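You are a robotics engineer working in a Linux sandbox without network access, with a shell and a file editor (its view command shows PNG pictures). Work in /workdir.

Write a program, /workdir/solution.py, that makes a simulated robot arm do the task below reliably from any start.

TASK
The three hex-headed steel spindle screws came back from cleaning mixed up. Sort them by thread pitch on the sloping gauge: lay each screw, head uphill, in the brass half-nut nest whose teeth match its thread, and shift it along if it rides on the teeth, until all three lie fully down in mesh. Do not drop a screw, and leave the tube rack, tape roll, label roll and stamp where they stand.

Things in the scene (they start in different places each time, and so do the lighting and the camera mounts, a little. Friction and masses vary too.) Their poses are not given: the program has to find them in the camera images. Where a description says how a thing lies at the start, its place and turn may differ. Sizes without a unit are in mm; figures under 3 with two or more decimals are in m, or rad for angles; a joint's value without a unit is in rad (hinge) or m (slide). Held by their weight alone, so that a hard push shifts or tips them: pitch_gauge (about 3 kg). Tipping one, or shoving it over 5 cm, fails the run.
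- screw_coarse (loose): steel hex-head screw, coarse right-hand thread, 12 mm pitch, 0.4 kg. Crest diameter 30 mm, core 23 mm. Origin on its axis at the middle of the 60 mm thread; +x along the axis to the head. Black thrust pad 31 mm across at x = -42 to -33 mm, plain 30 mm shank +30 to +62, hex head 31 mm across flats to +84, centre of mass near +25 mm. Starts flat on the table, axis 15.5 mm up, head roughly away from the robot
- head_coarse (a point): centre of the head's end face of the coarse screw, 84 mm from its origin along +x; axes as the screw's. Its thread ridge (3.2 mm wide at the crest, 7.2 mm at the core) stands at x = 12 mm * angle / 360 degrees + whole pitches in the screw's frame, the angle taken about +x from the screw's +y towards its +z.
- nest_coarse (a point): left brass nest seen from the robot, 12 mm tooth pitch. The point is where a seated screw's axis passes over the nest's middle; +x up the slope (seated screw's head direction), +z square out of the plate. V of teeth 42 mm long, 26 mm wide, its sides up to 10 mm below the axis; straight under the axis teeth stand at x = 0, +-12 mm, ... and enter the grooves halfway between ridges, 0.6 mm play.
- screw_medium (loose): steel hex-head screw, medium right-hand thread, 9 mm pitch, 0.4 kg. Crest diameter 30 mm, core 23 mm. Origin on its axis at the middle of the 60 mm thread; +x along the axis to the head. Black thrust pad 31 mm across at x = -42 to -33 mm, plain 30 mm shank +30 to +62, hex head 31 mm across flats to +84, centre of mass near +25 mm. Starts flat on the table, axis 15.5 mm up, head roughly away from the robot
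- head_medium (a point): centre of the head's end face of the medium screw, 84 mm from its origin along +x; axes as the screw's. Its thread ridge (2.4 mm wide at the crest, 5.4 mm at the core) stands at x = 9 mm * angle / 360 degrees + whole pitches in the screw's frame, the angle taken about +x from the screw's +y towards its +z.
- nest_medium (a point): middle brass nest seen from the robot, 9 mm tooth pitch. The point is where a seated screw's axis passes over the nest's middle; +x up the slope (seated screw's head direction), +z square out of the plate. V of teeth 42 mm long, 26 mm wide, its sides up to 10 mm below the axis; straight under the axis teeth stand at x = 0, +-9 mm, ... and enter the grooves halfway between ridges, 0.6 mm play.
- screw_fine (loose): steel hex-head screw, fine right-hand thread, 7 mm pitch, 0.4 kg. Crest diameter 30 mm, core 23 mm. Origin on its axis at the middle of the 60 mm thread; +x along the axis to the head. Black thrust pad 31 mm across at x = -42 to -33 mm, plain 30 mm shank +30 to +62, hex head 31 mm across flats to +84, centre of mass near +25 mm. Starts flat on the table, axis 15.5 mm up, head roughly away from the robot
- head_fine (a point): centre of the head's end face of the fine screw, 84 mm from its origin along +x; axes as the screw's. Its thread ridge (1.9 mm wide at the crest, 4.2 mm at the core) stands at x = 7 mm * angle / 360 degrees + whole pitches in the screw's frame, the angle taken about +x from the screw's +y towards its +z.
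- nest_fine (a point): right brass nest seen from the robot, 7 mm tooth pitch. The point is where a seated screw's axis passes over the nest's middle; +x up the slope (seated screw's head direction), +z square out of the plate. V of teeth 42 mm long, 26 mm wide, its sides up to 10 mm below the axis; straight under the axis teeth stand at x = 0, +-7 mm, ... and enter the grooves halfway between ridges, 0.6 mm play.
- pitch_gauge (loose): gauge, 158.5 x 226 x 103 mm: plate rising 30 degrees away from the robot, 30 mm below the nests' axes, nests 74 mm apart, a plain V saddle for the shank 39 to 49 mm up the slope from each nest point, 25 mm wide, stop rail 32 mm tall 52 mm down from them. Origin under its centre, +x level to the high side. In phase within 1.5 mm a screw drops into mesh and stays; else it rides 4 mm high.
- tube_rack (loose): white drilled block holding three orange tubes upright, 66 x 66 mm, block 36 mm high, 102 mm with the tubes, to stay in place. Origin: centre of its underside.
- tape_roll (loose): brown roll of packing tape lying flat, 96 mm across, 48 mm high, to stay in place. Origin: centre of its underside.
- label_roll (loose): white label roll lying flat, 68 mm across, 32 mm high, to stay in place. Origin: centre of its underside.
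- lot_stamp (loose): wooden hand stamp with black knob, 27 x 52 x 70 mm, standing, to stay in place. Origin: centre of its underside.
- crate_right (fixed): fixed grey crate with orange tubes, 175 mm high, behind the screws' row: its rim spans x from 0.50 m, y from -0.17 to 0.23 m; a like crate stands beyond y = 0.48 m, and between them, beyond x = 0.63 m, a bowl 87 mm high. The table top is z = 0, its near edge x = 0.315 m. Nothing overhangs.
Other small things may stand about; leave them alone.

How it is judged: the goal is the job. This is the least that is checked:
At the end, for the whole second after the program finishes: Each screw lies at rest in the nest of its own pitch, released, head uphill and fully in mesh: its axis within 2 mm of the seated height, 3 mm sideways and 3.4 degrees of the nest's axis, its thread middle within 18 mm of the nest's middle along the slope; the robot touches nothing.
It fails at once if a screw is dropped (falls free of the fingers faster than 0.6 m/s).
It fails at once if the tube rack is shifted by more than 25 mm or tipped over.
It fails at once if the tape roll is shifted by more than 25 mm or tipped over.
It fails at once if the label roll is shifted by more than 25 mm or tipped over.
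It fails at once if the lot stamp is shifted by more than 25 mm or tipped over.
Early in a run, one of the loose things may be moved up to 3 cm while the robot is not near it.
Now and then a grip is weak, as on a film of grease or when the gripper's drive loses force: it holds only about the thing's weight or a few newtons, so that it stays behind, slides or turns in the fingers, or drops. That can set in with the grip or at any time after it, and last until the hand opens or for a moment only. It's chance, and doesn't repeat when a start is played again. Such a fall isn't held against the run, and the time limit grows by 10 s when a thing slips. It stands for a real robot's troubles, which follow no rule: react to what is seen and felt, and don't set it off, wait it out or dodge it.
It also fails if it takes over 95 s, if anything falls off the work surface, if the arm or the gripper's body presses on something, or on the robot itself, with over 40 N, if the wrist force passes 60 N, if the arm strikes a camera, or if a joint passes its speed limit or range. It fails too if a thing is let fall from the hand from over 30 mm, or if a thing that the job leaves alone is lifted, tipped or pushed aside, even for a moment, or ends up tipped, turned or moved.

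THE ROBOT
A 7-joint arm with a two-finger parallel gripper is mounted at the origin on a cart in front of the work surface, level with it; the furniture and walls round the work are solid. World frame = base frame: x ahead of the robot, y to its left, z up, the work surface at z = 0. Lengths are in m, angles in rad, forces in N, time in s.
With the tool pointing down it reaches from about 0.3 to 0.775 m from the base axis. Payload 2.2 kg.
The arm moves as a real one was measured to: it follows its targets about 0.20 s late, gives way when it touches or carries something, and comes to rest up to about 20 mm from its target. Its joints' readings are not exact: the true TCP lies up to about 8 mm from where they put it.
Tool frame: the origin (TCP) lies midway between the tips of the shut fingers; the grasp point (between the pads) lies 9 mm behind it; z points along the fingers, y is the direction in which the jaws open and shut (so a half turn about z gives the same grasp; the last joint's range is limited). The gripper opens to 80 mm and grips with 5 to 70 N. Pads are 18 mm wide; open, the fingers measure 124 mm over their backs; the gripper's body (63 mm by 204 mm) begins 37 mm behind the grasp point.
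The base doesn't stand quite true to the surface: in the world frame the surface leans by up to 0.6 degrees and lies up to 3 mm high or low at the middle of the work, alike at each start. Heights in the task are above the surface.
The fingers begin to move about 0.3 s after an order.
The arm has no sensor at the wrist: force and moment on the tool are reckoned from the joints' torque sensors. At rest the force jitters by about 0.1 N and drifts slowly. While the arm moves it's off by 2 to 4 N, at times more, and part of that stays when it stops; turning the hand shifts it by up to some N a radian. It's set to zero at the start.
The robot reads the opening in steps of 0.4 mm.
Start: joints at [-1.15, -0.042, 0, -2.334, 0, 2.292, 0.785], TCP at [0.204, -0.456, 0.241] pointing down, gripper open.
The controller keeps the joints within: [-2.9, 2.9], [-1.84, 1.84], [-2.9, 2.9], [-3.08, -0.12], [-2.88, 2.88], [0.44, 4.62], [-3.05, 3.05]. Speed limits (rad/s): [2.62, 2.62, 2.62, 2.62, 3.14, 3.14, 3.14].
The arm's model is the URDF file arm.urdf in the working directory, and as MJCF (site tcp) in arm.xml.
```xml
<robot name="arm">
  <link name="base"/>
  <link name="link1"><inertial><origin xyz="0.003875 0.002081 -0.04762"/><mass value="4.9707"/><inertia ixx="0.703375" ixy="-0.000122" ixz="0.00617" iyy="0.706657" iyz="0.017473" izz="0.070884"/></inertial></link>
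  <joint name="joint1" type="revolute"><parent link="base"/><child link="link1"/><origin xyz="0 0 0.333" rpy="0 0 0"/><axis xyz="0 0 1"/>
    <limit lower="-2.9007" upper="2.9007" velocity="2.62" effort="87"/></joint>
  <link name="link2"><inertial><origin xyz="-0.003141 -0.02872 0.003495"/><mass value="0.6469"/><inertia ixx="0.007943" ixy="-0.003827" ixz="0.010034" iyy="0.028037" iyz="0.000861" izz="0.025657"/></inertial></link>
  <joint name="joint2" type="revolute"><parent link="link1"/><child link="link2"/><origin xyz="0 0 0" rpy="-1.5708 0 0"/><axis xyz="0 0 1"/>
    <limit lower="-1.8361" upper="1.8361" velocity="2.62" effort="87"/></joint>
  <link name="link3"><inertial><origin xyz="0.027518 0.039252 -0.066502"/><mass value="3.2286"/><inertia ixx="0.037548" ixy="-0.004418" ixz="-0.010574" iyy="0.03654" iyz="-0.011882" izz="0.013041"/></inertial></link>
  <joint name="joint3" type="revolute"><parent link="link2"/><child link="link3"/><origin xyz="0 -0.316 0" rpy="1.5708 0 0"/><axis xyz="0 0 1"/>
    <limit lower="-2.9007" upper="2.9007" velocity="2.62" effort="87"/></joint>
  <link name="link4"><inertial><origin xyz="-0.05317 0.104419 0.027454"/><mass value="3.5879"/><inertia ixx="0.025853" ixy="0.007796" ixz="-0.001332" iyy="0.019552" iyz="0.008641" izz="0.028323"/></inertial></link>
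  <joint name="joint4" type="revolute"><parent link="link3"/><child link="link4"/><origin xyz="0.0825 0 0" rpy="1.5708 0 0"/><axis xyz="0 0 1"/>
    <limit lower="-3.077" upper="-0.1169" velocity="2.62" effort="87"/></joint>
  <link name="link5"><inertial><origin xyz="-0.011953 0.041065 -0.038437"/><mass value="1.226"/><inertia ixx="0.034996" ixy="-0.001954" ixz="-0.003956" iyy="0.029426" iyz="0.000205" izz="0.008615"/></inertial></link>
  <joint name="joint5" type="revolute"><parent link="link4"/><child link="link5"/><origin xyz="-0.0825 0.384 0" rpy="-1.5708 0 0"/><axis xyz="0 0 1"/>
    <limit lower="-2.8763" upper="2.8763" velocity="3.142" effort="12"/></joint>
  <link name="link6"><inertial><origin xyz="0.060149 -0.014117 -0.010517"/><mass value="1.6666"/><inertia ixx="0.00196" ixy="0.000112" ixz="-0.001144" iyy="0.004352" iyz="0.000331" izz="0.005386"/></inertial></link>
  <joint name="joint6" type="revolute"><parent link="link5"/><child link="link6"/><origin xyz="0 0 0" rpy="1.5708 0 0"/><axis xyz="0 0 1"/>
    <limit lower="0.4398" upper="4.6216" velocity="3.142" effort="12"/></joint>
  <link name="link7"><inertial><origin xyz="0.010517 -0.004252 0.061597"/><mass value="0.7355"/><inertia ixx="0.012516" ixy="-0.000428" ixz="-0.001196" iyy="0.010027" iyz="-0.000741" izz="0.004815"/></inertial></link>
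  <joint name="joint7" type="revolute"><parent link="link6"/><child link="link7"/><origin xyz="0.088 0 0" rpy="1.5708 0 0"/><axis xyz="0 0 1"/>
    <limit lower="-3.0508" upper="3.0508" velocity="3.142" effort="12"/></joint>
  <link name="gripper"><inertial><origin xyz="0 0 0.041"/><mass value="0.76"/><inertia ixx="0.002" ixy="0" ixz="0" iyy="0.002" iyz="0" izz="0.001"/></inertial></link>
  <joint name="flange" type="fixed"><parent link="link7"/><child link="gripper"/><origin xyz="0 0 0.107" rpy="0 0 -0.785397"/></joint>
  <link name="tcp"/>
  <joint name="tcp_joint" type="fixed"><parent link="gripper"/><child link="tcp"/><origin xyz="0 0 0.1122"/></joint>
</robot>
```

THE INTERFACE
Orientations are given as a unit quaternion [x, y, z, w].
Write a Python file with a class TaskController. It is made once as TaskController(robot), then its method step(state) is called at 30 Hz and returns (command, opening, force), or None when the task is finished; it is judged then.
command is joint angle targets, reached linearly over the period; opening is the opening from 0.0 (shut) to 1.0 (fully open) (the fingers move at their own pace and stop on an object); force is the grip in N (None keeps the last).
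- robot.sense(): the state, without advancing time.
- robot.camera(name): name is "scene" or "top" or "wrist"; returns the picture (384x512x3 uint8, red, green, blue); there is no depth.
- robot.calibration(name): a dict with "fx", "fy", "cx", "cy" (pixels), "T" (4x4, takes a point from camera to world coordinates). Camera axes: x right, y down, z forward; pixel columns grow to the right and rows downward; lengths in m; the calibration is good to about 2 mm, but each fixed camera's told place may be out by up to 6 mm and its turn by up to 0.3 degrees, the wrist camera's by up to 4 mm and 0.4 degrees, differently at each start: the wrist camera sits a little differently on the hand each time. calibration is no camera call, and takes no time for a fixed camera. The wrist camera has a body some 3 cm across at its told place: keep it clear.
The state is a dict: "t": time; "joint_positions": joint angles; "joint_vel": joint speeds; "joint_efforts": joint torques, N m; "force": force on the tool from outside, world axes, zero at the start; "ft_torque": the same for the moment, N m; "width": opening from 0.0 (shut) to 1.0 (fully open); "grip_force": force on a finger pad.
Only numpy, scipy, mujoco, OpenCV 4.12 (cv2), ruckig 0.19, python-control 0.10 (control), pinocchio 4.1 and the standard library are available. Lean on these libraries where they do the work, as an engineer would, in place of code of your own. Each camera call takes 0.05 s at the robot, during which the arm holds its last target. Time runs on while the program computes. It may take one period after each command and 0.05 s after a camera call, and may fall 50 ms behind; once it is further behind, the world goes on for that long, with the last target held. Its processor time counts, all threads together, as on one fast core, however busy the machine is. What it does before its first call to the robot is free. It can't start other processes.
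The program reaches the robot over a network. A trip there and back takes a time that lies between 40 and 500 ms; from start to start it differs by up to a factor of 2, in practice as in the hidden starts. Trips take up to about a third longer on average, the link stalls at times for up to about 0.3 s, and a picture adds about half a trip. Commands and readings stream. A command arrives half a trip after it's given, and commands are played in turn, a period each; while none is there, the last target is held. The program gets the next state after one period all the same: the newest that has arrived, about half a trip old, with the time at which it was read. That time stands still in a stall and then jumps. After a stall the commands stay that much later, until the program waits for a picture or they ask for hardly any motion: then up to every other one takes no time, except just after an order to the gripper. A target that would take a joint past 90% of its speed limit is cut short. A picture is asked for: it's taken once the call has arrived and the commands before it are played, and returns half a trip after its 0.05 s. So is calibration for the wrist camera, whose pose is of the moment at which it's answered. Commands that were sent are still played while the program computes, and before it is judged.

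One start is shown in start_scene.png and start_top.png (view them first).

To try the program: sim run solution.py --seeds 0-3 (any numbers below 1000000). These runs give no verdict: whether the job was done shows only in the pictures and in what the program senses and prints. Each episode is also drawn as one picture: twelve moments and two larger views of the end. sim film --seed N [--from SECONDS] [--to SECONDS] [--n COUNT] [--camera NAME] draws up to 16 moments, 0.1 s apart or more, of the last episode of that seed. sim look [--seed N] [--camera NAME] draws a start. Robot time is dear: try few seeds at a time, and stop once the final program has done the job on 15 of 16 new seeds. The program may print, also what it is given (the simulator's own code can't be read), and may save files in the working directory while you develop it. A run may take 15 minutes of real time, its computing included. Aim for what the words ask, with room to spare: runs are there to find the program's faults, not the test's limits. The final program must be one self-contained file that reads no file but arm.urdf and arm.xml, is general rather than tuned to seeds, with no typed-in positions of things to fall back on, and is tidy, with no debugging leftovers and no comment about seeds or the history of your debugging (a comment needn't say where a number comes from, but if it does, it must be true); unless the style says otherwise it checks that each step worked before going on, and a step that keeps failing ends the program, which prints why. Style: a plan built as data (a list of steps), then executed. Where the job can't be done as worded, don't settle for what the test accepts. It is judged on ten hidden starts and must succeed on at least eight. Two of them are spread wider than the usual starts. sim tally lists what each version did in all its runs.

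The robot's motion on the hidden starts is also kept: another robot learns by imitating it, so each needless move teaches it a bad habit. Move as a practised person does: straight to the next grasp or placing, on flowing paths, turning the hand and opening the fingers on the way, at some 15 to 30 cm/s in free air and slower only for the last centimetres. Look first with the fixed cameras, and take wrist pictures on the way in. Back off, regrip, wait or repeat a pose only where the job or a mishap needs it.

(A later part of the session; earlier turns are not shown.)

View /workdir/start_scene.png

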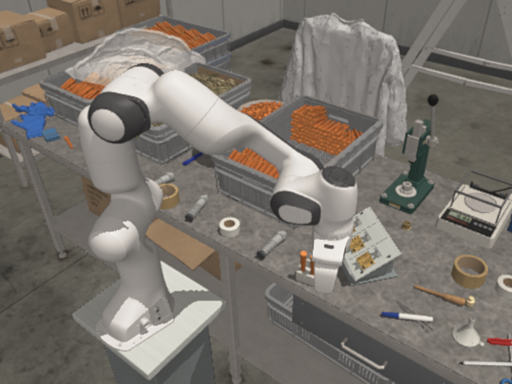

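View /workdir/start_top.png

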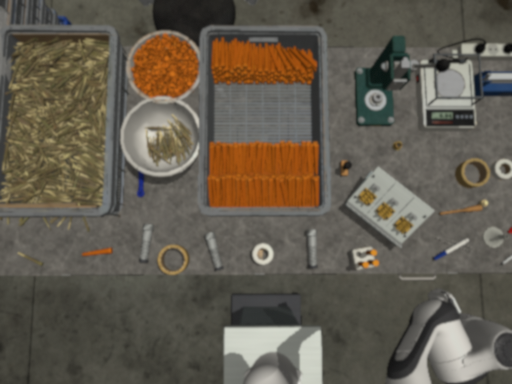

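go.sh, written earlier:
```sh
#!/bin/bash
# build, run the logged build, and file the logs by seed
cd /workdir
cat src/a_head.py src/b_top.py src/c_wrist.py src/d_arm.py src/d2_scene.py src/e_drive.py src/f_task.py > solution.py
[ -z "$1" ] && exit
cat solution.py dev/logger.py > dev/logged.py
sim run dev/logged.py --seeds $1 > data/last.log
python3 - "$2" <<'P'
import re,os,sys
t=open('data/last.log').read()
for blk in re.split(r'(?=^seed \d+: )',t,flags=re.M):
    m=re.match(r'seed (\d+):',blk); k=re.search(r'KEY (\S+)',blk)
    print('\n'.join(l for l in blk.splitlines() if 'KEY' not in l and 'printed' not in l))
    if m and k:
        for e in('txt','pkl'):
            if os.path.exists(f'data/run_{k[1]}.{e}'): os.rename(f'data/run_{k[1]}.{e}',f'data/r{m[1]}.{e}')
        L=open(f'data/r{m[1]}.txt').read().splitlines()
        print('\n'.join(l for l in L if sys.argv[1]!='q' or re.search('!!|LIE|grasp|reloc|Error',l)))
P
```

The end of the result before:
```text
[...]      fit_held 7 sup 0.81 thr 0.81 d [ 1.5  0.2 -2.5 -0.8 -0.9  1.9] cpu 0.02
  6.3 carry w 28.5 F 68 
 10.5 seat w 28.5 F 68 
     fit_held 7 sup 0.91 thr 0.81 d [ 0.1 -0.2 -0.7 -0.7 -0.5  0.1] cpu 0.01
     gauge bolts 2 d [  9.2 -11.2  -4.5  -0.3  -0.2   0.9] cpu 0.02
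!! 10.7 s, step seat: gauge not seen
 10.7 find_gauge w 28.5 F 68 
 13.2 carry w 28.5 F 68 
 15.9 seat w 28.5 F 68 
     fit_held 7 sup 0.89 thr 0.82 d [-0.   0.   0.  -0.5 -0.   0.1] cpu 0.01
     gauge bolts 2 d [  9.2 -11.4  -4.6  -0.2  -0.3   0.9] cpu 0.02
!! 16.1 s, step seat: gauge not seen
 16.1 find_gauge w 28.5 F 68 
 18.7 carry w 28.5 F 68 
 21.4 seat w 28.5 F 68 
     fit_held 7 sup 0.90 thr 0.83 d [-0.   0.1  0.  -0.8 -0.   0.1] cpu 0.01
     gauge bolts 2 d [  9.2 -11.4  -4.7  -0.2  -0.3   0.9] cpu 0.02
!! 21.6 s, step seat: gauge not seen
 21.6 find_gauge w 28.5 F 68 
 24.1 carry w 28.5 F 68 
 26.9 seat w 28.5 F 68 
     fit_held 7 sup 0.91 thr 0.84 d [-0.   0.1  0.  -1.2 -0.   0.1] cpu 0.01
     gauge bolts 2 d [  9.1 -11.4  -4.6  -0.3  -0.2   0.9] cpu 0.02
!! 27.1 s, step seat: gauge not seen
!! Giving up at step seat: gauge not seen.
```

```bash
cd /workdir && ls . src dev data && wc -l src/* && cat src/a_head.py src/b_top.py
```

```bash
cd /workdir && cat src/c_wrist.py
```

```bash
cd /workdir && cat src/d_arm.py src/d2_scene.py
```

```bash
cd /workdir && cat src/e_drive.py; cat dev/go.sh dev/logger.py dev/show.py dev/replay.py
```

```bash
cd /workdir && cat src/f_task.py
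```

```text
.:
arm.urdf
arm.xml
data
dev
pics
solution.py
src
start_scene.png
start_top.png

data:
gp.pkl
last.log
layouts.pkl
m.png
m2.png
p0.log
p0_0.pkl
p1.pkl
p2_0.pkl
p2_1.pkl
p3.pkl
r0.pkl
r0.txt
r1.pkl
r1.txt
start_000.pkl
start_001.pkl
start_002.pkl
start_003.pkl
start_004.pkl
start_005.pkl
start_006.pkl
start_007.pkl
start_008.pkl
start_009.pkl
start_010.pkl
start_011.pkl
start_012.pkl
start_013.pkl
start_014.pkl
start_015.pkl

dev:
ba.py
go.sh
id1.py
id2.py
id3.py
id4.py
kin.py
layouts.py
logged.py
logger.py
pl.py
plot.py
probe0.py
probe1.py
probe2.py
probe3.py
probe3_tail.py
replay.py
show.py
t_nest.py
t_plan.py
t_top.py
t_w.py

src:
a_head.py
b_top.py
c_wrist.py
d2_scene.py
d_arm.py
e_drive.py
f_task.py
  223 src/a_head.py
  136 src/b_top.py
  307 src/c_wrist.py
  343 src/d2_scene.py
  162 src/d_arm.py
   91 src/e_drive.py
  497 src/f_task.py
 1759 total
"""Sort three spindle screws by thread pitch into the nests of the sloping gauge.

The top camera gives the layout. The wrist camera, matched against geometric models, gives each screw's
pose, pitch and thread phase and the pose of the gauge, so that a screw is laid down already in phase.
The job is the list of steps PLAN; TaskController runs it and falls back to an earlier step after a mishap.

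Lengths are in metres, except in tables that are multiplied by MM. Poses are 4x4 matrices.
"""
import functools
import itertools
from collections import Counter, deque, namedtuple
from dataclasses import dataclass, field

import cv2
import mujoco
import numpy as np
from scipy.interpolate import BSpline, CubicSpline
from scipy.ndimage import gaussian_filter1d, maximum_filter
from scipy.spatial.transform import Rotation

cv2.setNumThreads(1)

MM = 0.001
DEG = np.pi / 180
DT = 1 / 30

# Screws, in their own frame.
Thread = namedtuple("Thread", "pitch crest root nest_y")   # ridge width at crest and core; nest's place
THREADS = {
    "coarse": Thread(12 * MM, 3.2 * MM, 7.2 * MM, 74 * MM),
    "medium": Thread(9 * MM, 2.4 * MM, 5.4 * MM, 0.0),
    "fine": Thread(7 * MM, 1.9 * MM, 4.2 * MM, -74 * MM),
}
CREST_R, CORE_R, PAD_R = 15 * MM, 11.5 * MM, 15.5 * MM
PAD_END, PAD_START, THREAD_END, HEAD_START, HEAD_END = np.array([-42, -33, 30, 62, 84]) * MM
SCREW_MASS = 0.4

# The gauge's frame is that of its middle nest.
SLOPE = 30 * DEG
NEST_HEIGHT = 81 * MM
PLATE_Z = -30 * MM

TABLE_EDGE = 0.315
FIXTURES = [((0.50, -0.17, 0.148), (1.1, 0.23, 0.175)), ((0.519, -0.151, 0), (1.1, 0.211, 0.15)),   # rim, wall
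            ((0.50, 0.48, 0.148), (1.1, 0.90, 0.175)), ((0.519, 0.499, 0), (1.1, 0.881, 0.15)),
            ((0.63, 0.23, 0), (1.1, 0.48, 0.087))]                                                  # bowl
ROLLS = {"tape": (48 * MM, 48 * MM), "label": (34 * MM, 32 * MM)}   # radius, height
TUBE_TOP = 102 * MM


# ---------------------------------------------------------------- geometry

def pose(position=(0, 0, 0), rotvec=(0, 0, 0)):
    T = np.eye(4)
    T[:3, :3] = cv2.Rodrigues(np.array(rotvec, float))[0]
    T[:3, 3] = position
    return T


def shift(x=0.0, y=0.0, z=0.0):
    return pose((x, y, z))


def turn(x=0.0, y=0.0, z=0.0):
    return pose(rotvec=(x, y, z))


def inv(T):
    return np.linalg.inv(T)


def apply(T, points):
    return points @ T[:3, :3].T + T[:3, 3]


def rotvec(R):
    quaternion, vector = np.zeros(4), np.zeros(3)
    mujoco.mju_mat2Quat(quaternion, R[:3, :3].ravel())
    mujoco.mju_quat2Vel(vector, quaternion, 1)
    return vector


def twist(T):
    return np.r_[T[:3, 3], rotvec(T)]


def pose_error(goal, T):
    return np.r_[goal[:3, 3] - T[:3, 3], rotvec(goal[:3, :3] @ T[:3, :3].T)]


def heading(T):
    return np.arctan2(T[1, 0], T[0, 0])


def wrap(value, period):
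    return (value + period / 2) % period - period / 2


def grid(*axes):
    return np.stack(np.meshgrid(*axes, indexing="ij"), -1).reshape(-1, len(axes))


def span(half, step):
    return np.arange(-round(half / step), round(half / step) + 1) * step


def unit(vectors):
    return vectors / np.linalg.norm(vectors, axis=-1, keepdims=True)


def smoothstep(u):
    u = np.clip(u, 0, 1)
    return u * u * (3 - 2 * u)


def segment_distance(points, a, b):
    u = np.clip((points - a) @ (b - a) / ((b - a) @ (b - a) + 1e-12), 0, 1)
    return np.linalg.norm(points - a - u[..., None] * (b - a), axis=-1)


def box_distance(points, low, high):
    d = np.abs(points - np.add(low, high) / 2) - np.subtract(high, low) / 2
    return np.linalg.norm(np.maximum(d, 0), axis=-1) + np.minimum(d.max(-1), 0)


def lying(x, y, yaw):
    """Pose of a screw flat on the table."""
    return pose((x, y, PAD_R), (0, 0, yaw))


def end_for_end(T):
    return T @ pose((PAD_END + HEAD_END, 0, 0), (0, 0, np.pi))


def screw_ends(T):
    return apply(T, np.array([[PAD_END, 0, 0], [HEAD_END, 0, 0]]))


# ---------------------------------------------------------------- pictures

def sample(image, uv):
    """Bilinear values of an image at the pixel positions uv (..., 2)."""
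    flat = uv.reshape(-1, uv.shape[-2], 2).astype(np.float32)
    values = cv2.remap(image, flat, None, cv2.INTER_LINEAR, borderMode=cv2.BORDER_REPLICATE)
    return values.reshape(uv.shape[:-1] + image.shape[2:])


def blur(image, sigma):
    return cv2.GaussianBlur(image, (0, 0), sigma)


class View:
    """A picture and its camera. Colours are kept as logarithms, so that a contrast is the same in shadow."""

    def __init__(self, image, calibration, T):
        self.log = np.log(image.astype(np.float32) + 8)
        self.K = np.array([[calibration["fx"], 0, calibration["cx"]],
                           [0, calibration["fy"], calibration["cy"]], [0, 0, 1]])
        self.T = T
        self.eye = T[:3, 3]

    def channel(self, red, green, blue):
        return self.log @ np.float32([red, green, blue])

    def grey(self):
        return self.channel(1 / 3, 1 / 3, 1 / 3)

    def project(self, points):
        p = (points - self.eye) @ (self.T[:3, :3] @ self.K.T)
        return p[..., :2] / np.maximum(p[..., 2:], 1e-3)

    def shows(self, uv, border=3):
        rows, columns = self.log.shape[:2]
        return np.all((uv > border) & (uv < (columns - 1 - border, rows - 1 - border)), -1)

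    def onto(self, plane, points):
        """Where points appear, seen from the camera, in the xy plane of the pose `plane`."""
        eye, p = apply(inv(plane), self.eye), apply(inv(plane), points)
        return (eye + (p - eye) * (eye[2] / (eye[2] - p[..., 2:])))[..., :2]


class Chart:
    """A rectangle of a plane as a regular grid, on which pictures are laid out without perspective."""

    def __init__(self, low, high, step):
        self.low, self.step = np.array(low), step
        self.size = tuple(np.round((np.array(high) - low) / step).astype(int) + 1)

    def draw(self, view, image, plane):
        C = inv(view.T) @ plane @ shift(*self.low)
        H = view.K @ np.c_[C[:3, :2] * self.step, C[:3, 3]]
        return cv2.warpPerspective(image, H, self.size, flags=cv2.INTER_LINEAR | cv2.WARP_INVERSE_MAP,
                                   borderMode=cv2.BORDER_REPLICATE)

    def cell(self, xy):
        return (xy - self.low) / self.step

    def place(self, cell):
        return self.low + np.asarray(cell) * self.step

    def places(self):
        return self.place(np.stack(np.meshgrid(*map(np.arange, self.size)), -1))

    def ring_mean(self, image, inner, outer):
        offsets = span(outer, self.step)
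        r = np.hypot(offsets, offsets[:, None])
        kernel = np.clip(np.minimum(r - inner, outer - r) / self.step + 0.5, 0, 1).astype(np.float32)
        return cv2.filter2D(image, -1, kernel / kernel.sum())


def peaks(score, spacing, least):
    """Local maxima above `least`, best first: their (column, row) to a fraction of a cell, and their values."""
    rows, columns = np.nonzero((score == maximum_filter(score, spacing))[1:-1, 1:-1] & (score[1:-1, 1:-1] > least))
    order = np.argsort(-score[rows + 1, columns + 1])
    r, c = rows[order] + 1, columns[order] + 1
    return np.c_[c + vertex(score[r, c - 1], score[r, c], score[r, c + 1]),
                 r + vertex(score[r - 1, c], score[r, c], score[r + 1, c])], score[r, c]


def vertex(before, at, after):
    """Offset of the top of the parabola through three equally spaced values."""
    return np.clip((after - before) / np.maximum(4 * at - 2 * before - 2 * after, 1e-9), -0.5, 0.5)


# ---------------------------------------------------------------- the layout, from the top camera

SCREW_SCORE = 0.55              # TopView.screws rates a screw above this


class TopView:
    """Finds things in the top camera's picture, wherever the crates and the arm do not hide the table."""

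    CHART = Chart((0.28, -0.68), (0.76, 0.68), 3 * MM)
    XY = CHART.places()

    def __init__(self, view, arm_spheres):
        self.view = view
        self.grey, self.warmth = view.grey(), view.channel(0.6, 0.4, -1)
        hidden = np.zeros(self.grey.shape, np.float32)
        for low, high in FIXTURES:
            corners = view.project(grid(*zip(low, high)))
            cv2.fillConvexPoly(hidden, cv2.convexHull(corners.astype(np.int32)), 1)
        for centre, radius in arm_spheres:
            size = radius * view.K[0, 0] / (view.eye[2] - centre[2])
            cv2.circle(hidden, view.project(centre).astype(int), int(size), 1, -1)
        self.hidden = hidden

    def at(self, image, height):
        return self.CHART.draw(self.view, image, shift(z=height))

    def open_table(self, height):
        return (self.at(self.hidden, height) < 0.5) & (self.XY[..., 0] > TABLE_EDGE)

    def distance(self, xy):
        return np.hypot(self.XY[..., 0] - xy[0], self.XY[..., 1] - xy[1])

    def sees(self, xy, radius, height):
        rim = np.c_[xy + grid([-radius, 0, radius], [-radius, 0, radius]), np.full(9, height)]
        return sample(self.hidden, self.view.project(rim)).max() < 0.5

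    def gauge(self):
        """Three brass squares in a row on a bright plate; the slope rises away from the robot."""
        height = NEST_HEIGHT - 19 * MM
        warmth, grey = self.at(self.warmth, height), self.at(self.grey, height)
        brass = self.CHART.ring_mean(warmth, -1, 20 * MM) - self.CHART.ring_mean(warmth, 28 * MM, 40 * MM)
        spots = self.CHART.place(peaks(brass * self.open_table(height), 9, 0.25)[0][:14])
        best, least = None, 0.2
        for a, middle, b in itertools.permutations(spots, 3):
            across = unit(a - b)
            uphill = np.array([across[1], -across[0]])
            misfit = np.linalg.norm((a + b) / 2 - middle) + abs(np.linalg.norm(a - b) / 2 - 74 * MM)
            if uphill @ middle > 0 and misfit < 12 * MM:
                nests = np.array([a, middle, b])
                plate = sample(grey, self.CHART.cell(nests + 62 * MM * uphill)).mean() - np.median(grey)
                score = sample(brass, self.CHART.cell(nests)).min() + min(plate, 0.3) - misfit / 0.1
                if score > least:
                    centre = nests.mean(0) - 11 * MM * uphill
                    best = pose((*centre, NEST_HEIGHT), (0, 0, np.arctan2(*uphill[::-1]))) @ turn(y=-SLOPE)
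                    least = score
        return best

    def roll(self, name, allowed):
        """The tape roll is a brown ring, the label roll a white one."""
        radius, height = ROLLS[name]
        if name == "tape":
            image, wall, least = self.at(self.warmth, height), 10 * MM, 0.12
        else:
            image, wall, least = self.at(self.grey, height), 14 * MM, 0.25
        cells = np.argwhere(allowed & self.open_table(height))[:, ::-1]
        if not len(cells):
            return None
        rough = self.CHART.ring_mean(image, radius - wall, radius) - \
            self.CHART.ring_mean(image, radius + 4 * MM, radius + 14 * MM)
        cells = cells[np.argsort(-rough[cells[:, 1], cells[:, 0]])[:300]]
        angles = np.arange(16) * np.pi / 8
        circle = np.c_[np.cos(angles), np.sin(angles)] / self.CHART.step
        contrast = sample(image, cells[:, None] + circle * (radius - wall / 2)) - \
            sample(image, cells[:, None] + circle * (radius + 9 * MM))
        score = np.sort(contrast, 1)[:, 2:10].mean(1)
        return self.CHART.place(cells[score.argmax()]) if score.max() > least else None

    def tubes(self, allowed):
        """The rack's tubes: three orange columns close together."""
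        column = np.min([self.at(self.warmth, z) for z in (TUBE_TOP, 85 * MM, 65 * MM)], 0)
        column = blur(column - np.median(column), 0.7) * (allowed & self.open_table(TUBE_TOP))
        cells, strength = peaks(column, 7, 0.35)
        spots = self.CHART.place(cells)
        best, least = None, 0
        for trio in map(list, itertools.combinations(range(min(len(spots), 10)), 3)):
            gaps = np.linalg.norm(spots[trio] - np.roll(spots[trio], 1, 0), axis=1)
            if 20 * MM < gaps.min() and gaps.max() < 60 * MM and strength[trio].sum() > least:
                best, least = spots[trio], strength[trio].sum()
        return best

    def clutter(self, allowed):
        """Places where something coloured lies."""
        tint = np.dstack([self.at(self.view.channel(*mix), 10 * MM) for mix in ((1, 0, -1), (0.5, -1, 0.5))])
        free = allowed & self.open_table(10 * MM)
        coloured = np.linalg.norm(tint - np.median(tint[free], 0), axis=-1) > 0.45
        cells = np.unique(np.argwhere(coloured & free) // 4, axis=0) * 4 + 1.5
        return self.CHART.place(cells[:, ::-1])

    def screws(self, allowed, count=5):
        """Bright colourless bars of a screw's length with a dark end, as (score, pose), best first."""
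        height = PAD_R + 4 * MM
        grey, warmth = blur(self.at(self.grey, height), 0.9), self.at(self.warmth, height)
        table = np.median(warmth[self.open_table(height)])
        grey = grey - np.maximum(blur(warmth, 0.9) - table - 0.2, 0)
        raised = grey - self.CHART.ring_mean(grey, 22 * MM, 34 * MM)
        seeds = allowed & self.open_table(height) & (raised > 0.04) & (raised > maximum_filter(raised, 3) - 0.03)
        seeds = self.XY[seeds][np.argsort(-raised[seeds])[:2500]]
        along = np.array([-44, -26, -8, 10, 28, 46]) * MM      # from the middle of the screw's length
        spots = np.r_[grid(along, [0, -25 * MM, 25 * MM]), np.array([[-60, 0], [-74, 0], [57, 0], [73, 0]]) * MM]
        spots = (spots @ [1, 1j]).astype(np.complex64)

        def rate(centres, yaws):
            z = (self.CHART.cell(centres) @ [1, 1j]).astype(np.complex64)[:, None, None] + \
                np.exp(1j * yaws).astype(np.complex64)[:, None] * (spots / self.CHART.step)
            v = sample(grey, z.reshape(len(centres), -1, 1).view(np.float32)).reshape(z.shape)
            body, left, right = v[..., 0:18:3], v[..., 1:18:3], v[..., 2:18:3]
            pad, past_pad, head, past_head = np.moveaxis(v[..., 18:], -1, 0)
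            sides = np.tanh((body - (left + right) / 2 - 0.3 * np.abs(left - right)) / 0.3)
            ends = np.tanh(np.stack([body[..., 0] - pad, body[..., 0] - past_pad, head - past_head]) / 0.3)
            return 0.4 * sides.mean(-1) + 0.2 * sides.min(-1) + 0.2 * ends.mean(0) + 0.2 * ends.min(0) + \
                0.1 * np.tanh((past_pad - pad) / 0.15)

        found = []
        yaws = np.arange(36) * 10 * DEG
        rough = rate(seeds, yaws) if len(seeds) else np.zeros((0, 36))
        while len(found) < count and rough.size and rough.max() > 0.2:
            i, j = np.unravel_index(rough.argmax(), rough.shape)
            centres, near_yaws = seeds[i] + grid(span(6 * MM, MM), span(6 * MM, MM)), yaws[j] + span(8 * DEG, DEG)
            fine = rate(centres, near_yaws)
            k, m = np.unravel_index(fine.argmax(), fine.shape)
            T = lying(*centres[k], near_yaws[m]) @ shift(x=-(PAD_END + HEAD_END) / 2)
            found.append((fine.max(), T))
            rough[segment_distance(seeds, *screw_ends(T)[:, :2]) < 28 * MM] = 0
        return sorted(found, key=lambda item: -item[0])
```

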